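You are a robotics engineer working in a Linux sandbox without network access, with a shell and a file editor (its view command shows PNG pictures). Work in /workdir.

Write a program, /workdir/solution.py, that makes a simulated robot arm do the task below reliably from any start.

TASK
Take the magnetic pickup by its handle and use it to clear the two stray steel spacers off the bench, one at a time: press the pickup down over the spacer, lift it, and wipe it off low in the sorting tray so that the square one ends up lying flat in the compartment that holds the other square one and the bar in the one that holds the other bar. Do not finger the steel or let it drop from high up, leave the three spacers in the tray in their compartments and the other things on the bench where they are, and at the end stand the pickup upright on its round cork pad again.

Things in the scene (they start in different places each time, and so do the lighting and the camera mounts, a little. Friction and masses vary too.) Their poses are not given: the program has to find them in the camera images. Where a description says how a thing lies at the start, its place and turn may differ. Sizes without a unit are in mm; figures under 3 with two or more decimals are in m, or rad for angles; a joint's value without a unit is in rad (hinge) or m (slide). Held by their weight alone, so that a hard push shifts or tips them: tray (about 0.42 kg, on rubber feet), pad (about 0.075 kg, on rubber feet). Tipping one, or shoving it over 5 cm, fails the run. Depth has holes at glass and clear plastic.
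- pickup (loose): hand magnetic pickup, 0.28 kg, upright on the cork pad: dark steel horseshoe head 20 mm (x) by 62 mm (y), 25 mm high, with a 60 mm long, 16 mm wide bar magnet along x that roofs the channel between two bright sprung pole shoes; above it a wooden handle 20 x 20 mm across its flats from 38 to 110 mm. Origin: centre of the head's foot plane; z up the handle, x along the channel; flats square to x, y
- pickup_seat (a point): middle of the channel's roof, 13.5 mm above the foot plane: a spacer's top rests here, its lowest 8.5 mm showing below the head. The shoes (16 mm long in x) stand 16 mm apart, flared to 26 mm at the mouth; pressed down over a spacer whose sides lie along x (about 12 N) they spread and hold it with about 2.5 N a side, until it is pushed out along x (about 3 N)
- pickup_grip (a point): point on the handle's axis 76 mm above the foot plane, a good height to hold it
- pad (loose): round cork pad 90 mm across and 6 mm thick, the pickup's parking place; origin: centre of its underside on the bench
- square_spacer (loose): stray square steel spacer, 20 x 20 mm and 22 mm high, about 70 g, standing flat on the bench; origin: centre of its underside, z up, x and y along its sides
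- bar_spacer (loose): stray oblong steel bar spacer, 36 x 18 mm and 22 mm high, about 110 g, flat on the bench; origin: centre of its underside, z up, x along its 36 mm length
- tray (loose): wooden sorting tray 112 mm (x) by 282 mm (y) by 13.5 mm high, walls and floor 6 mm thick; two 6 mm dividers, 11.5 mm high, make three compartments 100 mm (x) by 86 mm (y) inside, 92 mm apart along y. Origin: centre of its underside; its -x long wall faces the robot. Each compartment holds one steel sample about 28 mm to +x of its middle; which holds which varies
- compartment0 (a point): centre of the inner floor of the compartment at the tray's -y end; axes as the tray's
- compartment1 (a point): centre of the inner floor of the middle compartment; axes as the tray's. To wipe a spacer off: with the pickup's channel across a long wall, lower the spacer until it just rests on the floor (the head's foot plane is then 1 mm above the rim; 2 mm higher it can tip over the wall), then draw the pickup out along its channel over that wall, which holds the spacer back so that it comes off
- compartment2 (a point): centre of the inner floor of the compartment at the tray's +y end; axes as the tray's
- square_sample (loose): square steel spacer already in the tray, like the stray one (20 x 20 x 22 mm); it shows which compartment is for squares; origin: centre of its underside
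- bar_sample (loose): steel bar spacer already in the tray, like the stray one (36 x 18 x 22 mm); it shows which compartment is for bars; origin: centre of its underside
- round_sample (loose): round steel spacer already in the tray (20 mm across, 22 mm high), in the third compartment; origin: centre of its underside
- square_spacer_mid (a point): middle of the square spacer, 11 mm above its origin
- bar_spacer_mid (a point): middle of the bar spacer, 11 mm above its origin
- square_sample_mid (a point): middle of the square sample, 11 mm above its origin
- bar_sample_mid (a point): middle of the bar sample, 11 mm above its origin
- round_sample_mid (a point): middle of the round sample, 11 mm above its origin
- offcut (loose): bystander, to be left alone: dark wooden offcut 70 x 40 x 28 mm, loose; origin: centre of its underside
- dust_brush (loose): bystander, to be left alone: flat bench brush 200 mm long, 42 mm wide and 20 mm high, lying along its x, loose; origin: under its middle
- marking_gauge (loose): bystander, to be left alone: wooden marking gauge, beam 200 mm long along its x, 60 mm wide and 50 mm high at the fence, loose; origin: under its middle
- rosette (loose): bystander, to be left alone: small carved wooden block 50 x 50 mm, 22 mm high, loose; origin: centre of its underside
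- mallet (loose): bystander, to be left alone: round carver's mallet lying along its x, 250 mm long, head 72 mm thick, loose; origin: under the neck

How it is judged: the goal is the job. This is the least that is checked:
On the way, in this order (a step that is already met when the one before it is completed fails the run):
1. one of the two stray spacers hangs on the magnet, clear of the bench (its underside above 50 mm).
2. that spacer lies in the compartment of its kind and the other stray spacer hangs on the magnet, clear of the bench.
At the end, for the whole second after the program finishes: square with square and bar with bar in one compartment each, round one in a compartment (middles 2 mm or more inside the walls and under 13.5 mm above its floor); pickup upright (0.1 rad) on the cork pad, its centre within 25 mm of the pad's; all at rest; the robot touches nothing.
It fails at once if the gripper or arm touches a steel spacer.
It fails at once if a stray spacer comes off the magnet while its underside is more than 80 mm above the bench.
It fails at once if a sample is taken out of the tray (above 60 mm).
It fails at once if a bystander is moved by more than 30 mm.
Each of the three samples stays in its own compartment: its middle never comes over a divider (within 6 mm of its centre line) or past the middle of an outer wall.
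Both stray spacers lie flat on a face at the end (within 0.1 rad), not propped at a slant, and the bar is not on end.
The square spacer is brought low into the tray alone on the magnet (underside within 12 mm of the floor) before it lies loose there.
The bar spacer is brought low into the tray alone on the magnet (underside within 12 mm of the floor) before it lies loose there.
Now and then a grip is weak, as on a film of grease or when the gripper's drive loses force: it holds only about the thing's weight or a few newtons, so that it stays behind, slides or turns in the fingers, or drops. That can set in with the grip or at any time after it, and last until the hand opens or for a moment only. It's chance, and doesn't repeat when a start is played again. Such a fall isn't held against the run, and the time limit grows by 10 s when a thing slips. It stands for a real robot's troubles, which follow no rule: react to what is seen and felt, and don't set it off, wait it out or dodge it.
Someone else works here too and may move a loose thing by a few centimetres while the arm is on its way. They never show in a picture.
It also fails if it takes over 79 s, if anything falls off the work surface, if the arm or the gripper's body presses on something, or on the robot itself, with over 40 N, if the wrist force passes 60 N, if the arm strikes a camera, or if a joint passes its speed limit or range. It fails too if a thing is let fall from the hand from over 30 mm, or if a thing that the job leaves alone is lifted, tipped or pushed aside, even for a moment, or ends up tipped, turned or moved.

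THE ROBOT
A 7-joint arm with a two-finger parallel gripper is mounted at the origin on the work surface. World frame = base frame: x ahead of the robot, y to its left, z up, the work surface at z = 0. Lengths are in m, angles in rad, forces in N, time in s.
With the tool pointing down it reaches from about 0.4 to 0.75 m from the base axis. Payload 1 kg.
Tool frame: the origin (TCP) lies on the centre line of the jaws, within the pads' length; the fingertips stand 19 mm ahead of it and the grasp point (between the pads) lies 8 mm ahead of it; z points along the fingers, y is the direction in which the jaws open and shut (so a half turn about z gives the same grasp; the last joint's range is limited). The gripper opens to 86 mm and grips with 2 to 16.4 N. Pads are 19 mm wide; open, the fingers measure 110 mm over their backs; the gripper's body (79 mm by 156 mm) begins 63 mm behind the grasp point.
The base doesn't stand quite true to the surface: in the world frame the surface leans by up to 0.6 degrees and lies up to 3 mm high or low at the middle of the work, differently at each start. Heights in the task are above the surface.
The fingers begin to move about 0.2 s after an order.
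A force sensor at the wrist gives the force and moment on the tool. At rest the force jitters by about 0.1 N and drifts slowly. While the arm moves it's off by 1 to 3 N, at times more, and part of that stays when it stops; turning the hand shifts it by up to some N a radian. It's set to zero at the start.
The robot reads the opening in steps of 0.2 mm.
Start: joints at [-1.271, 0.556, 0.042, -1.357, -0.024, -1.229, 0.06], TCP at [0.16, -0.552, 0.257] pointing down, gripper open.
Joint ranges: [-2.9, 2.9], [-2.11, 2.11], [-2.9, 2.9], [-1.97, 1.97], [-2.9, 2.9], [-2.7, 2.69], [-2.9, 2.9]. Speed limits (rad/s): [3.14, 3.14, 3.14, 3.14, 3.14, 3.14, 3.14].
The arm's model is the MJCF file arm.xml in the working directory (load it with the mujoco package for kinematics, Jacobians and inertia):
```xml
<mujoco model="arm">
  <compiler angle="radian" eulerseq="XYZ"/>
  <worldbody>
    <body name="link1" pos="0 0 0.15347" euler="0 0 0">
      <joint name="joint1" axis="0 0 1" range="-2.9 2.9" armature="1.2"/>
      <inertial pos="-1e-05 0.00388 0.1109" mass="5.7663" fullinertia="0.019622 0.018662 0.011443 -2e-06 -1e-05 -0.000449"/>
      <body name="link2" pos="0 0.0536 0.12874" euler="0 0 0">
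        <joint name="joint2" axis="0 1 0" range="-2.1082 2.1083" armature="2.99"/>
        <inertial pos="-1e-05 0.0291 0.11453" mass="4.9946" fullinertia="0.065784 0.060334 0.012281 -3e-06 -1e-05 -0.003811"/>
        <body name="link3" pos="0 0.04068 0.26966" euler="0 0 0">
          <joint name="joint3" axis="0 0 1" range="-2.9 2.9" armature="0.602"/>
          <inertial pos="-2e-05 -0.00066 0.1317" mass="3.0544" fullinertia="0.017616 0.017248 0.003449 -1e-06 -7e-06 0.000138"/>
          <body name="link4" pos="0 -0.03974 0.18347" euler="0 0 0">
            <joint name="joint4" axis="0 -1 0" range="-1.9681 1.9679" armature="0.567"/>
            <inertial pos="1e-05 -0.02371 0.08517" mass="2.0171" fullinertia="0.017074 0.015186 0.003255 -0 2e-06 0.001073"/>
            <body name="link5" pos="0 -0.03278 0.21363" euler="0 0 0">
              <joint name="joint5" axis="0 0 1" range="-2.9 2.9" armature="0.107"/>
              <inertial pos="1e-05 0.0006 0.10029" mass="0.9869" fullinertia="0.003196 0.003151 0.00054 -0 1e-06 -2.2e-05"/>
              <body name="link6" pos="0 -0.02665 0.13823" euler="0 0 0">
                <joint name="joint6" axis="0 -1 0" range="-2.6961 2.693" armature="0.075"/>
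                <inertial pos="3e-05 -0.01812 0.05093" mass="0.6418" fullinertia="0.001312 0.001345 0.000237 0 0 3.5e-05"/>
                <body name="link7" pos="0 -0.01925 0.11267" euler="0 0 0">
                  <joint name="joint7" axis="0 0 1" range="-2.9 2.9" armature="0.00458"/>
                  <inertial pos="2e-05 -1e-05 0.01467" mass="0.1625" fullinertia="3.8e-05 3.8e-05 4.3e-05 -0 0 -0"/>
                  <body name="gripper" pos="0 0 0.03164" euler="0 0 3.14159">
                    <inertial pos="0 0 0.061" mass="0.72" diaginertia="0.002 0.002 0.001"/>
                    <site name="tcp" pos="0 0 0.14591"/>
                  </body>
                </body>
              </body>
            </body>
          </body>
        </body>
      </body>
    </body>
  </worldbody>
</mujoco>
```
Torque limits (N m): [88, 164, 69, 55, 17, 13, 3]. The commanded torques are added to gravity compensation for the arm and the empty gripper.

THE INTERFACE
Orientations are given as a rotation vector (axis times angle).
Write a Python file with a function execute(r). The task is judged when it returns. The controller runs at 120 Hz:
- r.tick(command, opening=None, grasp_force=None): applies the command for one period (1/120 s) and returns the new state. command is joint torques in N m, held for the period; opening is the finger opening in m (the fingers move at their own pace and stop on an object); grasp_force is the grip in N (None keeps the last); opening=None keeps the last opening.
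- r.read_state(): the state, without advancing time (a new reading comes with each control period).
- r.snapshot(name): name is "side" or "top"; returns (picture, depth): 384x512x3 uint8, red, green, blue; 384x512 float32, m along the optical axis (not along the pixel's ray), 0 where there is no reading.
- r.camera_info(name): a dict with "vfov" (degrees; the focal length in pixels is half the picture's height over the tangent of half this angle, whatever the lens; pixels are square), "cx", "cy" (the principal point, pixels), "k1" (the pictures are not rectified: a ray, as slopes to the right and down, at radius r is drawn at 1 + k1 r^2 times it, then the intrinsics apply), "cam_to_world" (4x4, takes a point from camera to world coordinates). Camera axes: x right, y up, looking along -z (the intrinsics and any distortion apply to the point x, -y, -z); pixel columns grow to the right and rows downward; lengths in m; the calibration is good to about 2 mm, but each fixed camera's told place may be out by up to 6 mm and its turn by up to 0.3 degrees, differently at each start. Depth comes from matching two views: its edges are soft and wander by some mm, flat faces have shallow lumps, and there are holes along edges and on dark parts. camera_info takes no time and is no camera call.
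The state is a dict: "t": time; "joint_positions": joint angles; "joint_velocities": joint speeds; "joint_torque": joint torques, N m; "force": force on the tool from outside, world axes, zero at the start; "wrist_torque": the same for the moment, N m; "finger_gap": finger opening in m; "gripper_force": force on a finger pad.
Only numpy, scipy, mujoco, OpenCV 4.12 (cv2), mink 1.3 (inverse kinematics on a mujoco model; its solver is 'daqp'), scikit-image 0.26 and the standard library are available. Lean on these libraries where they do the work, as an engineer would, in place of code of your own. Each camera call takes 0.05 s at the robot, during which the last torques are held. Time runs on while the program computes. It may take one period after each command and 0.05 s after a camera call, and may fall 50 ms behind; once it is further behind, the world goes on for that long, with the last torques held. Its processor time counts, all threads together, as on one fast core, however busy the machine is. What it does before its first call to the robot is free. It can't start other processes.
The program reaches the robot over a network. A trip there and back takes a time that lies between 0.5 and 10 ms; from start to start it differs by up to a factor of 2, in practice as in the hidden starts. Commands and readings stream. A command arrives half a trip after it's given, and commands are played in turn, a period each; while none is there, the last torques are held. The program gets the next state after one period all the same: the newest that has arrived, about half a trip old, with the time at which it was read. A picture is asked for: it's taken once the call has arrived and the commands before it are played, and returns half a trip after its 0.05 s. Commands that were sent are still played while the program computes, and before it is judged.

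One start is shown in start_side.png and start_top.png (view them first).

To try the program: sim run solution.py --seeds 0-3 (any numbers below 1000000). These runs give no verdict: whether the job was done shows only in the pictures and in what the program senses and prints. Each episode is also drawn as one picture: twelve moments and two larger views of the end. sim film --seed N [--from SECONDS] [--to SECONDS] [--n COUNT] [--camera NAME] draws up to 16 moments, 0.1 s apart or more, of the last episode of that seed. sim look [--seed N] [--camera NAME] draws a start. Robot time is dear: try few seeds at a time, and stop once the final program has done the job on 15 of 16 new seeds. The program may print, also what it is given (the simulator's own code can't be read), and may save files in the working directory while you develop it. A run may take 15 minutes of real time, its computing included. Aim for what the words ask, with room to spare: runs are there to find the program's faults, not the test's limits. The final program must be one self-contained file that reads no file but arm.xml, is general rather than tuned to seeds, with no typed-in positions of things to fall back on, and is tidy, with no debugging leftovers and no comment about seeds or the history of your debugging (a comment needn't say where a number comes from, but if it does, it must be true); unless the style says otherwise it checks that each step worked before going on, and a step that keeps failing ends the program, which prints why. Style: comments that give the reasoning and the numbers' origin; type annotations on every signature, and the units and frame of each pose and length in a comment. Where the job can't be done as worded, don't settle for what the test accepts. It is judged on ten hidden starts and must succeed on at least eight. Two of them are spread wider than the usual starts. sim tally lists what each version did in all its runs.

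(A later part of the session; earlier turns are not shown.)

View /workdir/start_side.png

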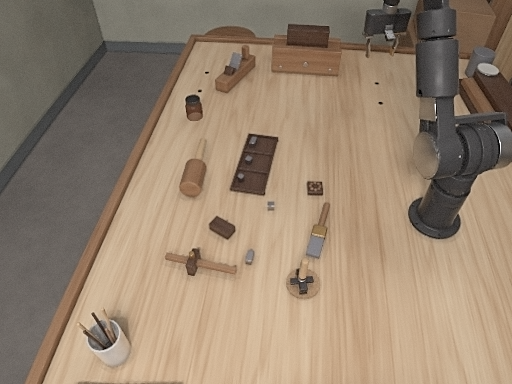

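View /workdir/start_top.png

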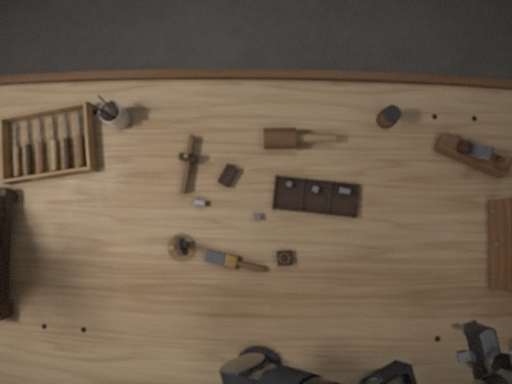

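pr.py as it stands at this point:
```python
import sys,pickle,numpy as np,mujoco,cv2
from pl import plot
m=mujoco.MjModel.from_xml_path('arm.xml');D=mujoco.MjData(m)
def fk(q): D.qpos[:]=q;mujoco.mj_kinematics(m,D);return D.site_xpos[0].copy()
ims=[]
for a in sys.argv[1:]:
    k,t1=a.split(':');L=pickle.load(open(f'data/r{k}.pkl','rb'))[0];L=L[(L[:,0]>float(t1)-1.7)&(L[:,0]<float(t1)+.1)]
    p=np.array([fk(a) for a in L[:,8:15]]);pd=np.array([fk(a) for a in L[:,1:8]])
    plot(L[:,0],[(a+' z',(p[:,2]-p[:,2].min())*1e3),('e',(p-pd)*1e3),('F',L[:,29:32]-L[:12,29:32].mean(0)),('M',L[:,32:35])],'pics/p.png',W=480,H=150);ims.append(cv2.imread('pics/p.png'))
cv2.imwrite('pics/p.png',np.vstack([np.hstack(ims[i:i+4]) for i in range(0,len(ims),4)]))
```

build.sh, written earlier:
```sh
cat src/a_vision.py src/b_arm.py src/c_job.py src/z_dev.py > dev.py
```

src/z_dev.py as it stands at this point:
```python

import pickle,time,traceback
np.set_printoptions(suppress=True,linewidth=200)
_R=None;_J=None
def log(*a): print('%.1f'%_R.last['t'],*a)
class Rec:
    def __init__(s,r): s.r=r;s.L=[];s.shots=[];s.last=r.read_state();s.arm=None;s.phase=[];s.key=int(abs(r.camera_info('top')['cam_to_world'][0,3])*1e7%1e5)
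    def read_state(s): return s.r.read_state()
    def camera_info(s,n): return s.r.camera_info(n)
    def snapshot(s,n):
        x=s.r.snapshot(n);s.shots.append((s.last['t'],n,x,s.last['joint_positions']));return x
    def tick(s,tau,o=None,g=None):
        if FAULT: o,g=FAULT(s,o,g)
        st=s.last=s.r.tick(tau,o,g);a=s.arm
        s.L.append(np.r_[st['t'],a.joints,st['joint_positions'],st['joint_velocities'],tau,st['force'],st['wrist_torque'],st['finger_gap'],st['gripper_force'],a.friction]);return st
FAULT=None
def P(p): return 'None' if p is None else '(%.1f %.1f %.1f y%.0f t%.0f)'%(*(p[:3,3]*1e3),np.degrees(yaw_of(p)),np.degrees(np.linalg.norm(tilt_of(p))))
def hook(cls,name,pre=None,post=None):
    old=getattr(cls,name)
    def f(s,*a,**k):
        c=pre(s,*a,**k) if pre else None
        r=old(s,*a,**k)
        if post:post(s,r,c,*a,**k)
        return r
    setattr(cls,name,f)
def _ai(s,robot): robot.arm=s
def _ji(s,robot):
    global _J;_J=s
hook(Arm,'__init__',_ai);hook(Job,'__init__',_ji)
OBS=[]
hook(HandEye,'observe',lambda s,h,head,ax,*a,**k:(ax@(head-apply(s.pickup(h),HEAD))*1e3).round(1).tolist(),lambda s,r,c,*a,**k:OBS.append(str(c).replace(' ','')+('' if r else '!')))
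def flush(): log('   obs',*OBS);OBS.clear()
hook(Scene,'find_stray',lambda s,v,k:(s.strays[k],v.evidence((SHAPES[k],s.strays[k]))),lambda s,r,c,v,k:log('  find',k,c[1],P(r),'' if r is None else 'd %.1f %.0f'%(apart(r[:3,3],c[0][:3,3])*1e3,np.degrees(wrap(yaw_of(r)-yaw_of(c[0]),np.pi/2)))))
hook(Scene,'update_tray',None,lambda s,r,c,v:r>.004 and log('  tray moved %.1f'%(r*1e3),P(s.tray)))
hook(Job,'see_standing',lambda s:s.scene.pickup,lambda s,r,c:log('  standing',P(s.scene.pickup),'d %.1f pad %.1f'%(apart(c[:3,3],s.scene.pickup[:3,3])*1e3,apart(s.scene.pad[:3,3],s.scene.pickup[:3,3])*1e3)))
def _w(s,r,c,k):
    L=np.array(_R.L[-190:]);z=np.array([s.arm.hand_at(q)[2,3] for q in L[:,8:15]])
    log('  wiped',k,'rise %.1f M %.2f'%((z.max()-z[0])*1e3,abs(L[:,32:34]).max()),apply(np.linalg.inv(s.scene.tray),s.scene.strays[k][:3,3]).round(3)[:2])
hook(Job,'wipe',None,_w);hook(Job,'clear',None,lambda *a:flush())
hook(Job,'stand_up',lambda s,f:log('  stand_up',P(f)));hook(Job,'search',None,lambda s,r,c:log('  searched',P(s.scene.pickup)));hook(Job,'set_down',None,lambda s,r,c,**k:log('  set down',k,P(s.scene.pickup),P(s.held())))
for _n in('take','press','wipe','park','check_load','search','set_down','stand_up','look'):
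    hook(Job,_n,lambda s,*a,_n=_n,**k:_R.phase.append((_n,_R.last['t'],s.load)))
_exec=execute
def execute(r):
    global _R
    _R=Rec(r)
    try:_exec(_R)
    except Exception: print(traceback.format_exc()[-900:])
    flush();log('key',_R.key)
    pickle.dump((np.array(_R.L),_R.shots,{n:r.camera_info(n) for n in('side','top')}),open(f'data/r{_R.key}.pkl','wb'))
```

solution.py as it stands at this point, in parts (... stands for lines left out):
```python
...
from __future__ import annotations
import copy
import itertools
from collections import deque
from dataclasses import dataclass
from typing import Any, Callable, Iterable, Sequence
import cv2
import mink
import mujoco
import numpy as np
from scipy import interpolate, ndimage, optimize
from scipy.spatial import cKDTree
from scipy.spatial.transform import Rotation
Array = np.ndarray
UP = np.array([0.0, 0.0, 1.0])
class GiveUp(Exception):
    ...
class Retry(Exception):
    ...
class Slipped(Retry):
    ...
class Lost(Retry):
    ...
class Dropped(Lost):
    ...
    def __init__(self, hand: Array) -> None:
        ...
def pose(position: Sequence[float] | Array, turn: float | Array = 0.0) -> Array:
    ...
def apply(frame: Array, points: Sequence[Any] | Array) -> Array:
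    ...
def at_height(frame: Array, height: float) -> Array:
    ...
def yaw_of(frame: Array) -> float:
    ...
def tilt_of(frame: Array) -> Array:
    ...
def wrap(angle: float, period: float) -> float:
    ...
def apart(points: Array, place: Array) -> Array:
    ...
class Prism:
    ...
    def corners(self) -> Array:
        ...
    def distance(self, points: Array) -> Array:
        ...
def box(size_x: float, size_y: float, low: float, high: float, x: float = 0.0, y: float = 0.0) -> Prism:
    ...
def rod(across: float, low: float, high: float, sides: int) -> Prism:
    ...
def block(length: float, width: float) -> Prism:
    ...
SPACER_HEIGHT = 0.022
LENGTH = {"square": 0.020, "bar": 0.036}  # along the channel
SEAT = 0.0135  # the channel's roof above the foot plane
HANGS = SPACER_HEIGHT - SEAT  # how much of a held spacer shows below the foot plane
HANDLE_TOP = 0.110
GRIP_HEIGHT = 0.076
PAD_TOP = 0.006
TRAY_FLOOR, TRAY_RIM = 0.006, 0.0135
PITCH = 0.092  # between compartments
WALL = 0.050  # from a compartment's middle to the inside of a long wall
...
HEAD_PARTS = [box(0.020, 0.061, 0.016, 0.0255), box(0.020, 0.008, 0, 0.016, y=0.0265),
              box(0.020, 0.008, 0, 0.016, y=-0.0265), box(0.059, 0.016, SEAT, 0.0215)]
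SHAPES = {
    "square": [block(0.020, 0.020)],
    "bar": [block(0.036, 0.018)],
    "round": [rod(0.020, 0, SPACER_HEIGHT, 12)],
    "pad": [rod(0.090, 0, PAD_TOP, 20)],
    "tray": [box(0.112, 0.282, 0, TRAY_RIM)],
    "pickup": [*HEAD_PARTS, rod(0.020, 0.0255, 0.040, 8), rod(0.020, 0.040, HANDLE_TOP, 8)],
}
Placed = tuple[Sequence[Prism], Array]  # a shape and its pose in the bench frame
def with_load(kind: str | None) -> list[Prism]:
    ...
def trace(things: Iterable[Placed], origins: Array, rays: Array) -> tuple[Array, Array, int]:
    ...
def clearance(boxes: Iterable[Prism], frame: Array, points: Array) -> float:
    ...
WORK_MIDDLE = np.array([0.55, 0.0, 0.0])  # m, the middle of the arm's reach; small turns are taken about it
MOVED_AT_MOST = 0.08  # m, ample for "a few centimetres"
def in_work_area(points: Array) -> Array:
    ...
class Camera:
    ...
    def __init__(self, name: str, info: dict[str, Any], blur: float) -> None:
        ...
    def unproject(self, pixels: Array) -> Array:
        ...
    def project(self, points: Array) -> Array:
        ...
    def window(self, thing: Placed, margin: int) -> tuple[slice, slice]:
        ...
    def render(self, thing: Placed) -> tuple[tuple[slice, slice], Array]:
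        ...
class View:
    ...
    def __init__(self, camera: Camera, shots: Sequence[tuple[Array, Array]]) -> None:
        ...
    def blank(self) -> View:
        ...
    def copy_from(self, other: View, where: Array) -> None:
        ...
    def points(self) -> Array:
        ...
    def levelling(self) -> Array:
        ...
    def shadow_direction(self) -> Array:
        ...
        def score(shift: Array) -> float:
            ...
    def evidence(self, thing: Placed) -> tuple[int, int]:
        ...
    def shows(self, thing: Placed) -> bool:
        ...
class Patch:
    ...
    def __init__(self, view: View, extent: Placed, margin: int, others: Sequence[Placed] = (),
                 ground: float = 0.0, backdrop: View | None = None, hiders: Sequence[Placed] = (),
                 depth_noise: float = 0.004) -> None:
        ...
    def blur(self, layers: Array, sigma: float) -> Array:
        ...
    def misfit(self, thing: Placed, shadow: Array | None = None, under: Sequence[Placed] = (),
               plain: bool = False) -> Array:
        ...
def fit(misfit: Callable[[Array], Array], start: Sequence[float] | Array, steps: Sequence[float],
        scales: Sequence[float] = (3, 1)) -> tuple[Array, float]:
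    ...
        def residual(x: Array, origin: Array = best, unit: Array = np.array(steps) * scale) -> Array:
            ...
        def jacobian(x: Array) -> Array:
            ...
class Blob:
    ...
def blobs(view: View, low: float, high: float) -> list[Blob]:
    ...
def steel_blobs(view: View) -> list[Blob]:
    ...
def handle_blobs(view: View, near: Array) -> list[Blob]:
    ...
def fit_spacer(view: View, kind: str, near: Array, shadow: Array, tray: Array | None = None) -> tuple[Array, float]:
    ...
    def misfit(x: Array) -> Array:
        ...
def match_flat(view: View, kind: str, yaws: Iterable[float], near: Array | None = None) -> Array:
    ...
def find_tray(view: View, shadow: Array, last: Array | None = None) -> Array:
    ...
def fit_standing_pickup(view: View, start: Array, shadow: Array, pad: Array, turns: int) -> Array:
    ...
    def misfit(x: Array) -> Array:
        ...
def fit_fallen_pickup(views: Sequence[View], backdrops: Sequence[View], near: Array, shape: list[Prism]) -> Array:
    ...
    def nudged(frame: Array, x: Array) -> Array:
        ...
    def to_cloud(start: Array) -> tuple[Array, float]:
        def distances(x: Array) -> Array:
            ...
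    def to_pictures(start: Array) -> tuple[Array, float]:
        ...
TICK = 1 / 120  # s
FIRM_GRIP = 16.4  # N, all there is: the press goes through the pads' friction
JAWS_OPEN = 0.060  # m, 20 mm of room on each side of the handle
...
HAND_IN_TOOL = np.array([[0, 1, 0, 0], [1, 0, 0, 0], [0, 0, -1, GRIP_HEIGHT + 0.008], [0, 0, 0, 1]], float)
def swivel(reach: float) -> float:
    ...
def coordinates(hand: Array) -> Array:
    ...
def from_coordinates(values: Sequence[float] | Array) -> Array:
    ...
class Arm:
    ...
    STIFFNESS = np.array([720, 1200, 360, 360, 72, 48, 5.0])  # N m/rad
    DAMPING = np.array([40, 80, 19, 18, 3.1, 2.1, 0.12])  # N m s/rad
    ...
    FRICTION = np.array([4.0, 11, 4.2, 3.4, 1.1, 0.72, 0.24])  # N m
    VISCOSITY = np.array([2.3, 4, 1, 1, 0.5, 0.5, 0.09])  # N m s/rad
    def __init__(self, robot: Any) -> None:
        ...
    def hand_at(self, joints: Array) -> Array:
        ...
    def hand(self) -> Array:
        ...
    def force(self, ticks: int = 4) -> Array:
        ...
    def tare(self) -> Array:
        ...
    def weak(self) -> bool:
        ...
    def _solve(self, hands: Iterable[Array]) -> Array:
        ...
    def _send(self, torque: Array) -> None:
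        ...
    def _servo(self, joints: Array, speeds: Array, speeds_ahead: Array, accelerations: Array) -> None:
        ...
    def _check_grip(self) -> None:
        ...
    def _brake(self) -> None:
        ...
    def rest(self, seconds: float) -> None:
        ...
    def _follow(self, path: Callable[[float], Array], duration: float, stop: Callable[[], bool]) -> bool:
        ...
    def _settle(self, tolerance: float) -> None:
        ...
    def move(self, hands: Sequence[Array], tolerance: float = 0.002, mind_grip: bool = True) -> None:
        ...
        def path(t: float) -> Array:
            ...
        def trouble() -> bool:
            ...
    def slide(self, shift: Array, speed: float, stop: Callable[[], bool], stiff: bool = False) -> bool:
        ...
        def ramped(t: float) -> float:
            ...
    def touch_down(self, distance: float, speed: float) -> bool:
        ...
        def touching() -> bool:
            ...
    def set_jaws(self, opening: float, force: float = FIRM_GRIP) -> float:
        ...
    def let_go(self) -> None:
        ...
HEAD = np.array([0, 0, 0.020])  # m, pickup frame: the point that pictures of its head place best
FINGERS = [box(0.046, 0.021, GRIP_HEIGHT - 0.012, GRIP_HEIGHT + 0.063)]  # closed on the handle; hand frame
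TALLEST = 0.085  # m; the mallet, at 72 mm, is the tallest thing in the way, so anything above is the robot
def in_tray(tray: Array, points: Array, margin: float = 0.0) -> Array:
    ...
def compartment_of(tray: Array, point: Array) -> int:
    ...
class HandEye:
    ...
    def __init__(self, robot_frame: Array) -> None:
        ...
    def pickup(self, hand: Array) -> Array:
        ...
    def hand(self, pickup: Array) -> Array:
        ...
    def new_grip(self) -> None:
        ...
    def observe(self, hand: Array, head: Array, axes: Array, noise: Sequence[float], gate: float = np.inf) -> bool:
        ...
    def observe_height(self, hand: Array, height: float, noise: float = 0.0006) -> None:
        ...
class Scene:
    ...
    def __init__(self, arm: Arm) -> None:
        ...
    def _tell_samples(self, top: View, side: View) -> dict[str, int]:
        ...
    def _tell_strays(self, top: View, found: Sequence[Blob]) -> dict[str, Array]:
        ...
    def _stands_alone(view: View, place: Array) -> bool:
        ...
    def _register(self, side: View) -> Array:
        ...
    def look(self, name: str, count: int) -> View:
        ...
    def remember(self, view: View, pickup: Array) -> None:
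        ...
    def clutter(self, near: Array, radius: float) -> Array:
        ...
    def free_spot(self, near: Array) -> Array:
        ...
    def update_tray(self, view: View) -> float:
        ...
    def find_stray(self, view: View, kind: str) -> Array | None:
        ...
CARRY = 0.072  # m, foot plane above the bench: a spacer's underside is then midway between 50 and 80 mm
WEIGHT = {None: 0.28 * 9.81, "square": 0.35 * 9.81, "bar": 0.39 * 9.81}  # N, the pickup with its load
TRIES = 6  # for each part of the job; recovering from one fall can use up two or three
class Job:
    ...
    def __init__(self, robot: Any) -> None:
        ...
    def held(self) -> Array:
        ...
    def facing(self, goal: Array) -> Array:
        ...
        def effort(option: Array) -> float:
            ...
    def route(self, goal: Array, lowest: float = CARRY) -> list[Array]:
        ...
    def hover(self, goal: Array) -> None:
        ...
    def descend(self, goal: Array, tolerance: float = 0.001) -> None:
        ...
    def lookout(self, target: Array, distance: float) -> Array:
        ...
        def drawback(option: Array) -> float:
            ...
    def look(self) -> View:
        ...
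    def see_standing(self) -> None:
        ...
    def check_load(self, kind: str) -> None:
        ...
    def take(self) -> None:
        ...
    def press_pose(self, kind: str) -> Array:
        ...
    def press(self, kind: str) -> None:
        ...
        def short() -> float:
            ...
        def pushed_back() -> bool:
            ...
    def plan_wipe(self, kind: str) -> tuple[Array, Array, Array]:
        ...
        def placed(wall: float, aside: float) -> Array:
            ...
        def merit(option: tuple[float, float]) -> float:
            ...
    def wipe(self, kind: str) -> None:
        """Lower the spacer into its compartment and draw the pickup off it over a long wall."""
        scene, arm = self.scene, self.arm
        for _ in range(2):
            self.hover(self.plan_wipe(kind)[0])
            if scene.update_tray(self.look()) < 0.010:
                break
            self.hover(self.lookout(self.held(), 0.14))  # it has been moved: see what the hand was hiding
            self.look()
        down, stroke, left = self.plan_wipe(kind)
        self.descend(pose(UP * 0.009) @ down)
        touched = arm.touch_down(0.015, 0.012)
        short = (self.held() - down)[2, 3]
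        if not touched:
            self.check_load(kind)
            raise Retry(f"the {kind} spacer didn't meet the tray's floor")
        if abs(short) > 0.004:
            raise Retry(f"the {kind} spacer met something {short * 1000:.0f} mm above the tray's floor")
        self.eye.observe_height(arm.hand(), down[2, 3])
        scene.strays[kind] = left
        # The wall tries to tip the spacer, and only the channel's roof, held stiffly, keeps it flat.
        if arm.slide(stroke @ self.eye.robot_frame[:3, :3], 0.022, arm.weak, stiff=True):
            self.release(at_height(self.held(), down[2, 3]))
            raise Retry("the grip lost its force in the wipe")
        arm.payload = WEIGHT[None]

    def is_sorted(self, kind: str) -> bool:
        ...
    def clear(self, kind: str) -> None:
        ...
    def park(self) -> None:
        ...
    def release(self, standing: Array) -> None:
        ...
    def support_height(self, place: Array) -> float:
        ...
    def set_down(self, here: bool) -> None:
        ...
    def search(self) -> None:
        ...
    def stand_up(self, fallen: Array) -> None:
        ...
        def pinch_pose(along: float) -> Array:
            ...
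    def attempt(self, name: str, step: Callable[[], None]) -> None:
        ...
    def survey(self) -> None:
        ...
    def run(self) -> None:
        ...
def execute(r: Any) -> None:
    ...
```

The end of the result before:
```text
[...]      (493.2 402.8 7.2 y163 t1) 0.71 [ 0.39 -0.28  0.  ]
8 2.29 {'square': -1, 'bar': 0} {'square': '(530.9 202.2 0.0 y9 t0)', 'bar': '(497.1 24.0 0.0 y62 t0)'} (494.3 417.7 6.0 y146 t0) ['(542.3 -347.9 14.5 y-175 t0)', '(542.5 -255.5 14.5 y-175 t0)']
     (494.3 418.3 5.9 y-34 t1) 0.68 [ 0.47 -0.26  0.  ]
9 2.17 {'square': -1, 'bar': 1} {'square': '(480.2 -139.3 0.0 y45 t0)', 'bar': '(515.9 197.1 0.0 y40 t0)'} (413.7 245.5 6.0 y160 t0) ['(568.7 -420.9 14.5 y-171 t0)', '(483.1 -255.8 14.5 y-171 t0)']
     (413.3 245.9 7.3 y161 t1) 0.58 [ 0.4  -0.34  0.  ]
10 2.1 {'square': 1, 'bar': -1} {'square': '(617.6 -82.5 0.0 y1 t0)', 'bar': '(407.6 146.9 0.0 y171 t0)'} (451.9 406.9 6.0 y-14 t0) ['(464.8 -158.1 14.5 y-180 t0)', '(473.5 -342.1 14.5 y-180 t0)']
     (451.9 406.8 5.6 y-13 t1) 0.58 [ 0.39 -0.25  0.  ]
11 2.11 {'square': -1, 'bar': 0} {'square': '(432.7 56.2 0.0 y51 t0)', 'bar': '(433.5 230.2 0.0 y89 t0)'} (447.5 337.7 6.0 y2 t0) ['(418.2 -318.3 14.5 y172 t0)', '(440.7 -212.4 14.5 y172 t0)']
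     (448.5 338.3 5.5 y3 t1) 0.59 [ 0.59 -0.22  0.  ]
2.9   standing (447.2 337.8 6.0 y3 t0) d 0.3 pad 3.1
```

```bash
cd /workdir; sim run dev.py --seeds 2-9 | grep -v drawn
```

```text
seed 2: stopped at 44.45 s: the program stopped with an error, or used up its computing time (44.45 s, 3.82 s of it while the program computed)
  peaks (forces smoothed over 0.04 s; joint_speed as a share of its limit): {'wrist_N': 16.69, 'joint_speed': 0.65}; upsets: ['square_spacer was moved 19 mm at 4.3 s']
  printed:
    Traceback (most recent call last):
      File "/workdir/dev.py", line 1471, in execute
        pickle.dump((np.array(_R.L),_R.shots,{n:r.camera_info(n) for n in('side','top')}),open(f'data/r{_R.key}.pkl','wb'))
        ~~~~~~~~~~~^^^^^^^^^^^^^^^^^^^^^^^^^^^^^^^^^^^^^^^^^^^^^^^^^^^^^^^^^^^^^^^^^^^^^^^^^^^^^^^^^^^^^^^^^^^^^^^^^^^^^^^^
    OSError: [Errno 27] File too large
    5.0   standing (639.3 262.5 6.0 y-28 t0) d 0.3 pad 1.3
    9.1   find square (0, 43) (486.2 249.4 0.0 y-19 t0) d 18.3 -0
    10.8   find square (41, 5) (486.5 249.5 0.0 y-16 t0) d 0.4 3
    15.3   find square (0, 43) None 
    21.7   wiped square rise 1.2 M 1.19 [-0.04   0.012]
    23.2   find square (21, 1) (529.0 -219.7 6.0 y-177 t0) d 0.0 0
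    23.2    obs [0.1,-0.0] [3.1,6.5,2.5] [2.0,5.2,-0.3] [0.1] [0.0,-0.1,-0.2] [2.7,2.1,-2.4] [0.8] [0.5,0.5,0.2]
    24.9   find bar (46, 6) (512.5 8.0 0.0 y168 t0) d 0.5 1
    29.3   find bar (0, 50) None 
    35.4   wiped bar rise 0.1 M 0.83 [-0.032 -0.092]
    36.9   find bar (34, 4) (541.5 -323.5 6.0 y-178 t0) d 0.0 0
    36.9    obs [2.2,-0.5,-1.1] [1.1] [0.3,-0.2,-1.1] [-0.8,-0.1,-0.5] [0.3] [5.4,-0.2,-0.1]
    44.4   standing (638.5 262.4 6.0 y-178 t0) d 2.1 pad 2.1
    Done: both spacers are in their compartments and the pickup stands on its pad.
    44.5    obs [2.4,-0.1,0.4]
    44.5 key 8533
seed 3: stopped at 48.09 s: the program stopped with an error, or used up its computing time (48.09 s, 4.39 s of it while the program computed)
  peaks (forces smoothed over 0.04 s; joint_speed as a share of its limit): {'wrist_N': 17.52, 'joint_speed': 0.64}; upsets: ['square_spacer was moved 25 mm at 4.2 s']
  printed:
    Traceback (most recent call last):
      File "/workdir/dev.py", line 1471, in execute
        pickle.dump((np.array(_R.L),_R.shots,{n:r.camera_info(n) for n in('side','top')}),open(f'data/r{_R.key}.pkl','wb'))
        ~~~~~~~~~~~^^^^^^^^^^^^^^^^^^^^^^^^^^^^^^^^^^^^^^^^^^^^^^^^^^^^^^^^^^^^^^^^^^^^^^^^^^^^^^^^^^^^^^^^^^^^^^^^^^^^^^^^
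    OSError: [Errno 27] File too large
    6.0   standing (522.1 447.4 6.0 y2 t0) d 0.3 pad 4.3
    10.4   find bar (41, 7) (567.9 63.2 0.0 y88 t0) d 0.4 0
    15.4   find bar (0, 48) None 
    22.6   wiped bar rise 0.2 M 1.03 [-0.032 -0.092]
    24.1   find bar (45, 1) (412.7 -239.0 6.0 y171 t0) d 0.0 0
    24.1    obs [0.1,-0.0] [0.7,0.8,1.1] [1.9] [0.7,0.1,-0.4] [5.3,-0.1,3.2] [0.5] [4.4,0.2,1.3]
    26.2   find square (3, 21) (603.6 -50.4 0.0 y16 t0) d 24.7 -6
    27.6   find square (22, 1) (603.4 -50.7 0.0 y20 t0) d 0.4 3
    33.3   find square (0, 26) None 
    38.7   wiped square rise 0.5 M 0.91 [-0.04   0.016]
    40.1   find square (25, 3) (422.1 -131.1 6.0 y171 t0) d 0.0 0
    40.1    obs [0.7,1.6,-1.2] [2.1,0.0,-0.8] [1.2] [0.0,0.5,-0.5] [3.0,-0.6,-1.0] [0.5] [1.5,0.6,0.1]
    48.0   standing (519.0 451.2 6.0 y-8 t0) d 0.8 pad 0.8
    Done: both spacers are in their compartments and the pickup stands on its pad.
    48.1    obs [2.4,-0.9,-0.2]
    48.1 key 37595
seed 4: stopped at 40.80 s: the program stopped with an error, or used up its computing time (40.8 s, 3.92 s of it while the program computed)
  peaks (forces smoothed over 0.04 s; joint_speed as a share of its limit): {'wrist_N': 17.32, 'joint_speed': 0.64}
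  printed:
    Traceback (most recent call last):
      File "/workdir/dev.py", line 1471, in execute
        pickle.dump((np.array(_R.L),_R.shots,{n:r.camera_info(n) for n in('side','top')}),open(f'data/r{_R.key}.pkl','wb'))
        ~~~~~~~~~~~^^^^^^^^^^^^^^^^^^^^^^^^^^^^^^^^^^^^^^^^^^^^^^^^^^^^^^^^^^^^^^^^^^^^^^^^^^^^^^^^^^^^^^^^^^^^^^^^^^^^^^^^
    OSError: [Errno 27] File too large
    4.9   standing (428.1 255.3 6.0 y-1 t0) d 0.5 pad 4.5
    8.6   find bar (77, 3) (529.6 266.8 0.0 y64 t0) d 0.4 -4
    13.2   find bar (0, 82) None 
    15.2   tray moved 5.1 (526.7 -170.3 0.0 y2 t0)
    19.2   wiped bar rise 0.4 M 0.91 [-0.032  0.092]
    20.7   find bar (54, 0) (490.5 -79.1 6.0 y-177 t0) d 0.0 0
    20.7    obs [-0.0,-0.4] [-0.8,-0.6,-0.3] [0.4] [1.9,-0.5,-0.1] [2.0,1.4,0.4] [-0.8] [2.0,-0.4,0.0]
    22.7   find square (32, 3) (624.0 109.4 0.0 y32 t0) d 0.1 -0
    27.3   find square (0, 34) None 
    32.8   wiped square rise 1.4 M 1.79 [-0.04  0.  ]
    34.2   find square (21, 3) (486.6 -171.3 6.0 y-177 t0) d 0.0 0
    34.2    obs [4.4,0.5,-1.3] [1.6] [0.5,0.0,-1.6] [-0.1,-0.2,0.1] [0.2] [3.0,0.7,0.2]
    40.7   standing (422.8 258.7 6.0 y-176 t0) d 0.9 pad 0.9
    Done: both spacers are in their compartments and the pickup stands on its pad.
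    40.8    obs [4.4,-0.1,0.6]
    40.8 key 99527
seed 5: stopped at 43.60 s: the program stopped with an error, or used up its computing time (43.6 s, 3.98 s of it while the program computed)
  peaks (forces smoothed over 0.04 s; joint_speed as a share of its limit): {'wrist_N': 16.42, 'joint_speed': 0.64}
  printed:
    Traceback (most recent call last):
      File "/workdir/dev.py", line 1471, in execute
        pickle.dump((np.array(_R.L),_R.shots,{n:r.camera_info(n) for n in('side','top')}),open(f'data/r{_R.key}.pkl','wb'))
        ~~~~~~~~~~~^^^^^^^^^^^^^^^^^^^^^^^^^^^^^^^^^^^^^^^^^^^^^^^^^^^^^^^^^^^^^^^^^^^^^^^^^^^^^^^^^^^^^^^^^^^^^^^^^^^^^^^^
    OSError: [Errno 27] File too large
    5.6   standing (554.7 313.5 6.0 y-21 t0) d 0.1 pad 7.4
    9.4   find square (40, 1) (444.0 193.0 0.0 y9 t0) d 0.2 -12
    13.7   find square (0, 40) None 
    20.4   wiped square rise 1.2 M 1.54 [-0.04  -0.092]
    21.9   find square (21, 4) (553.6 -324.8 6.0 y170 t0) d 0.0 0
    21.9    obs [-0.2,-0.1] [3.5,2.1,-0.5] [0.9] [1.6,-0.2,-0.7] [2.5,0.6,-1.7] [0.4] [4.8,0.5,-0.9]
    23.9   find bar (44, 4) (587.7 -42.0 0.0 y53 t0) d 0.3 -1
    28.5   find bar (0, 50) None 
    35.3   wiped bar rise 0.4 M 0.86 [-0.032  0.092]
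    37.1   find bar (46, 6) (593.9 -145.3 6.0 y170 t0) d 0.0 0
    37.1    obs [1.2,0.6,-0.8] [1.7] [1.2,-0.3,-0.6] [2.7,0.2,-0.5] [0.5] [9.9,-0.3,0.7]
    43.5   standing (559.3 307.2 6.0 y-10 t0) d 1.1 pad 1.1
    Done: both spacers are in their compartments and the pickup stands on its pad.
    43.6    obs [4.5,-2.4,0.9]
    43.6 key 17855
seed 6: stopped at 47.49 s: the program stopped with an error, or used up its computing time (47.49 s, 3.88 s of it while the program computed)
  peaks (forces smoothed over 0.04 s; joint_speed as a share of its limit): {'wrist_N': 18.07, 'joint_speed': 0.54}
  printed:
    Traceback (most recent call last):
      File "/workdir/dev.py", line 1471, in execute
        pickle.dump((np.array(_R.L),_R.shots,{n:r.camera_info(n) for n in('side','top')}),open(f'data/r{_R.key}.pkl','wb'))
        ~~~~~~~~~~~^^^^^^^^^^^^^^^^^^^^^^^^^^^^^^^^^^^^^^^^^^^^^^^^^^^^^^^^^^^^^^^^^^^^^^^^^^^^^^^^^^^^^^^^^^^^^^^^^^^^^^^^
    OSError: [Errno 27] File too large
    5.3   standing (492.5 356.4 6.0 y27 t0) d 0.1 pad 5.4
    9.6   find square (35, 0) (559.7 168.3 0.0 y22 t0) d 0.4 11
    15.1   find square (0, 40) None 
    17.3   tray moved 7.6 (553.7 -189.7 0.0 y11 t0)
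    21.4   wiped square rise 1.3 M 1.45 [-0.04   0.116]
    23.4   find square (29, 0) (490.9 -84.2 6.0 y-169 t0) d 0.0 0
    23.4    obs [0.2,-0.1] [1.5,-0.2,0.2] [1.5] [4.5,0.3,-1.0] [1.1,-0.0,-0.9] [1.2] [3.1,0.6,-1.2]
    25.7   find bar (49, 7) (556.4 31.8 0.0 y160 t0) d 0.3 -4
    30.6   find bar (0, 58) None 
    37.3   wiped bar rise 0.7 M 0.84 [-0.032  0.   ]
    39.2   find bar (43, 2) (521.6 -195.3 6.0 y-169 t0) d 0.0 0
    39.2    obs [2.3,-0.5,-0.7] [1.7] [0.5,-0.7,-1.1] [-0.2,-0.8,-0.2] [0.6] [7.1,-0.7,0.1]
    47.4   standing (488.8 359.6 6.0 y-169 t0) d 1.1 pad 1.1
    Done: both spacers are in their compartments and the pickup stands on its pad.
    47.5    obs [-0.1,0.8,1.1]
    47.5 key 74934
seed 7: stopped at 49.75 s: the program stopped with an error, or used up its computing time (49.75 s, 3.44 s of it while the program computed)
  peaks (forces smoothed over 0.04 s; joint_speed as a share of its limit): {'wrist_N': 17.97, 'joint_speed': 0.56}
  printed:
    Traceback (most recent call last):
      File "/workdir/dev.py", line 1471, in execute
        pickle.dump((np.array(_R.L),_R.shots,{n:r.camera_info(n) for n in('side','top')}),open(f'data/r{_R.key}.pkl','wb'))
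        ~~~~~~~~~~~^^^^^^^^^^^^^^^^^^^^^^^^^^^^^^^^^^^^^^^^^^^^^^^^^^^^^^^^^^^^^^^^^^^^^^^^^^^^^^^^^^^^^^^^^^^^^^^^^^^^^^^^
    OSError: [Errno 27] File too large
    5.3   standing (493.6 403.1 6.0 y-17 t0) d 0.2 pad 4.9
    10.3   find bar (60, 3) (692.6 118.9 0.0 y-37 t0) d 0.3 2
    15.9   find bar (0, 60) None 
    23.5   wiped bar rise 0.3 M 0.96 [-0.032 -0.092]
    25.4   find bar (39, 0) (466.3 -373.9 6.0 y176 t0) d 0.0 0
    25.4    obs [-0.2,0.0] [1.5,0.8,-0.5] [1.5] [1.4,-0.4,-0.8] [1.4,1.2,-0.4] [0.4] [3.2,0.6,0.5]
    28.0   find square (27, 0) (539.3 -90.4 0.0 y70 t0) d 0.3 -1
    32.9   find square (0, 27) None 
    38.9   wiped square rise 1.4 M 1.47 [-0.04   0.092]
    40.8   find square (16, 11) (473.9 -191.6 6.0 y81 t0) d 2.6 -5
    40.8    obs [-0.1,-1.0,-1.4] [1.1] [-2.5,0.0,-1.0] [-0.4,1.2,-1.8] [0.5] [1.1,0.7,-0.4]
    49.7   standing (487.7 401.9 6.0 y176 t0) d 1.3 pad 1.3
    Done: both spacers are in their compartments and the pickup stands on its pad.
    49.8    obs [2.8,-0.9,2.2]
    49.8 key 26880
seed 8: stopped at 44.00 s: the program stopped with an error, or used up its computing time (44.0 s, 3.47 s of it while the program computed)
  peaks (forces smoothed over 0.04 s; joint_speed as a share of its limit): {'wrist_N': 17.11, 'joint_speed': 0.64}; upsets: ['square_spacer was moved 16 mm at 3.5 s']
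  printed:
    Traceback (most recent call last):
      File "/workdir/dev.py", line 1471, in execute
        pickle.dump((np.array(_R.L),_R.shots,{n:r.camera_info(n) for n in('side','top')}),open(f'data/r{_R.key}.pkl','wb'))
        ~~~~~~~~~~~^^^^^^^^^^^^^^^^^^^^^^^^^^^^^^^^^^^^^^^^^^^^^^^^^^^^^^^^^^^^^^^^^^^^^^^^^^^^^^^^^^^^^^^^^^^^^^^^^^^^^^^^
    OSError: [Errno 27] File too large
    4.8   standing (413.8 245.7 6.0 y-19 t0) d 0.1 pad 3.7
    8.7   find bar (72, 2) (515.6 196.8 0.0 y41 t0) d 0.4 2
    12.7   find bar (0, 70) None 
    19.3   wiped bar rise 0.0 M 0.80 [-0.032  0.092]
    20.7   find bar (44, 0) (477.0 -254.6 6.0 y-171 t0) d 0.0 0
    20.7    obs [0.1,-0.3] [5.8,-1.4,-0.6] [-2.8] [1.9,-1.4,-1.0] [2.7,1.0,0.2] [0.1] [2.7,-0.2,-0.0]
    22.2   find square (3, 23) (489.2 -125.7 0.0 y58 t0) d 16.1 11
    24.7   find square (24, 2) (489.8 -126.1 0.0 y61 t0) d 0.7 3
    29.4   find square (0, 27) None 
    31.4   tray moved 4.2 (523.6 -343.8 0.0 y8 t0)
    35.2   wiped square rise 1.3 M 1.19 [ 0.04 -0.08]
    36.8   find square (20, 0) (575.2 -417.0 6.0 y9 t0) d 0.0 0
    36.8    obs [-0.5,-1.8,0.1] [4.3,0.3,1.0] [0.7] [2.2,-0.5,-0.3] [0.3,-0.2,0.8] [-0.1] [4.5,1.1,1.3]
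    43.9   standing (416.5 249.6 6.0 y8 t0) d 1.1 pad 1.1
    Done: both spacers are in their compartments and the pickup stands on its pad.
    44.0    obs [0.4,-0.0,-0.9]
    44.0 key 78430
seed 9: stopped at 47.23 s: the program stopped with an error, or used up its computing time (47.23 s, 3.85 s of it while the program computed)
  peaks (forces smoothed over 0.04 s; joint_speed as a share of its limit): {'wrist_N': 17.43, 'joint_speed': 0.67}; upsets: ['square_spacer was moved 22 mm at 4.4 s']
  printed:
    Traceback (most recent call last):
      File "/workdir/dev.py", line 1471, in execute
        pickle.dump((np.array(_R.L),_R.shots,{n:r.camera_info(n) for n in('side','top')}),open(f'data/r{_R.key}.pkl','wb'))
        ~~~~~~~~~~~^^^^^^^^^^^^^^^^^^^^^^^^^^^^^^^^^^^^^^^^^^^^^^^^^^^^^^^^^^^^^^^^^^^^^^^^^^^^^^^^^^^^^^^^^^^^^^^^^^^^^^^^
    OSError: [Errno 27] File too large
    5.6   standing (494.1 417.7 6.0 y146 t0) d 0.2 pad 6.1
    9.6   find square (0, 42) (511.8 191.6 0.0 y13 t0) d 22.3 3
    10.9   find square (34, 0) (511.7 191.7 0.0 y13 t0) d 0.1 -0
    15.6   find square (0, 33) None 
    22.1   wiped square rise 1.5 M 1.71 [-0.04  -0.096]
    23.5   find square (19, 0) (539.1 -350.6 6.0 y-175 t0) d 0.0 0
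    23.5    obs [-0.1,-0.1] [2.9,4.6,-0.1] [2.1,1.2,-0.4] [1.2] [2.9,0.4,-0.5] [3.7,1.3,0.8] [-1.1] [1.9,2.1,0.2]
    25.7   find bar (49, 3) (497.1 24.0 0.0 y62 t0) d 0.3 1
    32.2   find bar (0, 52) None 
    38.1   wiped bar rise 0.5 M 0.93 [-0.032  0.   ]
    39.5   find bar (42, 2) (538.2 -254.3 6.0 y-175 t0) d 0.0 0
    39.5    obs [-2.4,1.2,-0.7] [0.6] [-2.8,-0.5,-0.0] [-1.4,1.4,-0.5] [-1.0] [9.2,-0.3,1.2]
    47.1   standing (498.7 417.3 6.0 y-175 t0) d 0.4 pad 3.9
    Done: both spacers are in their compartments and the pickup stands on its pad.
    47.2    obs [-1.8,-0.3,-0.2]
    47.2 key 3075
8 run
```

```bash
cd /workdir; rm data/r{8533,37595,99527,17855,74934,26880,78430,3075}.pkl; python - <<'E'
s=open('src/z_dev.py').read()
s=s.replace("pickle.dump((np.array(_R.L),_R.shots,","[pickle.dump(_R.shots[i:i+20],open(f'data/s{_R.key}_{i//20}.pkl','wb')) for i in range(0,len(_R.shots),20) if KEEP];pickle.dump((np.array(_R.L),_R.phase,").replace("FAULT=None","FAULT=None;KEEP=True")
s=s.replace("def flush(): log('   obs',*OBS)","def flush(): log('   obs',*OBS,'grip',(_J.eye.grip[:3,3]*1e3).round(1))")
s=s.replace("OBS.append(str(c)","OBS.append('y%.0f'%np.degrees(yaw_of(a[0]))*(len(c)>1)+str(c)")
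open('src/z_dev.py','w').write(s)
E
sh build.sh; sed 's/arm.slide(stroke @ self.eye.robot_frame\[:3, :3\], 0.022/(arm.slide(-UP*0.0008,0.01,lambda:False) or arm.slide(stroke @ self.eye.robot_frame[:3, :3], 0.022/; s/arm.weak, stiff=True):/arm.weak, stiff=True)):/' dev.py > dev2.py; sim run dev2.py --seeds 2,9 | grep -v drawn
```

```text
seed 2: ran (45.38 s, 3.62 s of it while the program computed)
  peaks (forces smoothed over 0.04 s; joint_speed as a share of its limit): {'wrist_N': 16.79, 'joint_speed': 0.64}; upsets: ['square_spacer was moved 19 mm at 4.3 s']
  printed:
    5.0   standing (639.4 262.5 6.0 y-27 t0) d 0.3 pad 1.0
    9.0   find square (0, 43) (486.4 249.3 0.0 y-20 t0) d 18.5 -1
    10.3   find square (46, 0) (486.7 249.6 0.0 y-18 t0) d 0.4 1
    14.6   find square (0, 44) None 
    21.0   wiped square rise 0.9 M 1.61 [-0.04   0.008]
    22.4   find square (17, 1) (529.2 -223.8 6.0 y-177 t0) d 0.0 0
    22.4    obs y153[0.0,0.0] y161[5.3,6.4,0.7] y161[3.4,0.6,-1.3] [-1.8] y162[0.6,0.3,0.8] y-178[2.0,4.2,-1.6] [-0.1] y-178[1.1,0.6,0.1] grip [-0.5  4.6 -3. ]
    24.3   find bar (46, 6) (512.5 8.0 0.0 y-11 t0) d 0.6 1
    28.6   find bar (0, 50) None 
    34.9   wiped bar rise 0.1 M 1.65 [-0.032 -0.092]
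    36.4   find bar (34, 4) (541.6 -323.6 6.0 y-177 t0) d 0.0 0
    36.4    obs y168[2.7,-0.3,-0.1] [0.6] y169[0.0,-0.4,-0.6] y-178[-1.4,-0.3,-0.6] [0.1] y-178[5.0,0.2,0.1] grip [-0.5  4.7 -3.1]
    44.0   standing (638.4 261.8 6.0 y-178 t0) d 2.1 pad 2.1
    Done: both spacers are in their compartments and the pickup stands on its pad.
    44.1    obs y-178[3.1,0.3,0.5] grip [0. 0. 0.]
    44.1 key 8533
seed 9: ran (52.59 s, 3.57 s of it while the program computed)
  peaks (forces smoothed over 0.04 s; joint_speed as a share of its limit): {'wrist_N': 17.54, 'joint_speed': 0.66}; upsets: ['square_spacer was moved 22 mm at 4.3 s']
  printed:
    5.5   standing (494.2 417.5 6.0 y145 t0) d 0.3 pad 6.2
    9.5   find square (0, 42) (511.7 191.6 0.0 y13 t0) d 22.3 3
    10.8   find square (33, 0) (511.7 191.6 0.0 y13 t0) d 0.0 0
    14.6 s, clearing the square spacer: the grip gave way in the press
    16.0   standing (513.1 190.5 8.5 y13 t0) d 1.8 pad 231.1
    19.4   find square (0, 33) None 
    26.1   wiped square rise 1.5 M 1.98 [-0.04  -0.092]
    27.6   find square (21, 0) (538.8 -346.6 6.0 y-175 t0) d 0.0 0
    27.6    obs y-35[-0.1,-0.0] y10[3.5,5.5,-0.5] y13[3.6,0.7,-0.9] y13[0.2,-0.1] y13[2.4,0.6,-1.4] y5[7.1,1.7,1.9] [-0.9] y5[-0.7,1.0,-0.4] grip [ 0.3  0.6 -0.9]
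    29.7   find bar (49, 3) (497.1 24.0 0.0 y62 t0) d 0.3 1
    36.1   find bar (0, 51) None 
    42.2   wiped bar rise 0.1 M 1.87 [-0.032  0.   ]
    43.6   find bar (40, 3) (538.3 -254.2 6.0 y-175 t0) d 0.0 0
    43.6    obs y41[-1.4,0.2,-0.2] [0.5] y-139[-1.3,0.2,-0.6] y-175[-2.0,0.5,-0.4] [-0.8] y-175[6.4,0.1,1.0] grip [ 0.1  0.2 -1. ]
    51.2   standing (499.1 417.3 6.0 y-175 t0) d 0.2 pad 3.8
    Done: both spacers are in their compartments and the pickup stands on its pad.
    51.3    obs y-175[-3.1,-0.5,-0.1] grip [0. 0. 0.]
    51.3 key 3075
2 run
```

```bash
cd /workdir; python pr.py 3075:14.0 3075:34.5 8533:13.2 8533:27.3; cat > rep.py <<'E'
import dev,numpy as np,time,sys,pickle,cv2,glob
from dev import *
np.set_printoptions(suppress=True,linewidth=170)
def setup(key):
    L,shots,info=pickle.load(open(f'data/r{key}.pkl','rb'));ph=shots
    fs=sorted(glob.glob(f'data/s{key}_*'))
    if fs:shots=sum((pickle.load(open(f,'rb')) for f in fs),[])
    G=[]
    for s in shots:
        if G and G[-1][0][:2]==s[:2]:G[-1].append(s)
        else:G.append([s])
    class Rb:
        last=dict(t=0,joint_positions=L[0,8:15],joint_velocities=np.zeros(7),force=np.zeros(3),finger_gap=.02,gripper_force=16)
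        def read_state(s):return s.last
        def camera_info(s,n):return info[n]
        def tick(s,*a):return s.last
        def snapshot(s,n):
            x=G[0].pop(0);assert x[1]==n
            if not G[0]:G.pop(0)
            s.last=dict(s.last,t=x[0],joint_positions=x[3]);return x[2]
    r=dev._R=Rb();r.phase=[];j=Job(r);j.survey();return j,L,G,ph
if __name__=='__main__':
  for key in sys.argv[1:]:
    j,L,G,ph=setup(key);Z=np.array([(j.eye.pickup(j.arm.hand_at(q)))[:3,3] for q in L[:,8:15]])*1e3
    lab,n=ndimage.label(Z[:,2]<22);print(key,(tilt_of(j.scene.robot_frame)*1e3).round(1))
    for i in range(1,n+1):
        k=np.flatnonzero(lab==i);m=k[Z[k,2].argmin()];g=k[np.argmax(L[k,36]>10)];print('  t%.1f'%L[m,0],Z[m].round(1),'at close',Z[g,2].round(1))
E
python rep.py 3075 8533 93217 18402
```

View /workdir/pics/p.png

```text
3075 [ 1.4 -7.8  0. ]
  t6.8 [493.9 416.9   5.4] at close 6.1
  t14.3 [503.9 191.9   3. ] at close 21.9
  t17.3 [508.3 187.2   8.3] at close 8.7
  t26.1 [ 504.6 -351.9   15.1] at close 22.0
  t34.5 [491.7  22.    9.2] at close 22.0
  t42.0 [ 498.2 -260.2   15.3] at close 22.0
  t49.2 [495.1 414.9   6.4] at close 21.3
8533 [-8.2  5.7  0. ]
  t6.4 [639.  262.2   5.4] at close 6.0
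  t13.1 [481.6 252.   11.7] at close 21.9
  t21.0 [ 493.8 -223.3   17.9] at close 22.0
  t27.0 [505.2  10.7  12. ] at close 22.0
  t34.9 [ 497.2 -323.2   17.9] at close 21.9
  t41.7 [631.4 264.8   9.1] at close 21.8
93217 [-7.7 -2.9  0. ]
  t6.1 [529.3 412.9   5. ] at close 5.9
  t12.3 [489.5  61.8   8.3] at close 22.0
  t19.3 [ 434.1 -355.5   15. ] at close 21.9
  t25.5 [568.9  26.1   8.3] at close 21.9
  t32.1 [ 427.7 -166.3   14.8] at close 22.0
  t39.5 [526.7 409.9   5.3] at close 20.8
18402 [ -1.8 -10.4   0. ]
  t5.8 [525.8 425.8   5.2] at close 6.2
  t12.6 [394.1 140.2   4.8] at close 22.0
  t18.9 [ 497.3 -173.5   12. ] at close 22.0
  t24.6 [584.  -45.3   5.4] at close 22.0
  t30.6 [ 478.1 -343.4   11.7] at close 21.9
  t36.9 [525.2 426.5   2.2] at close 21.3
```

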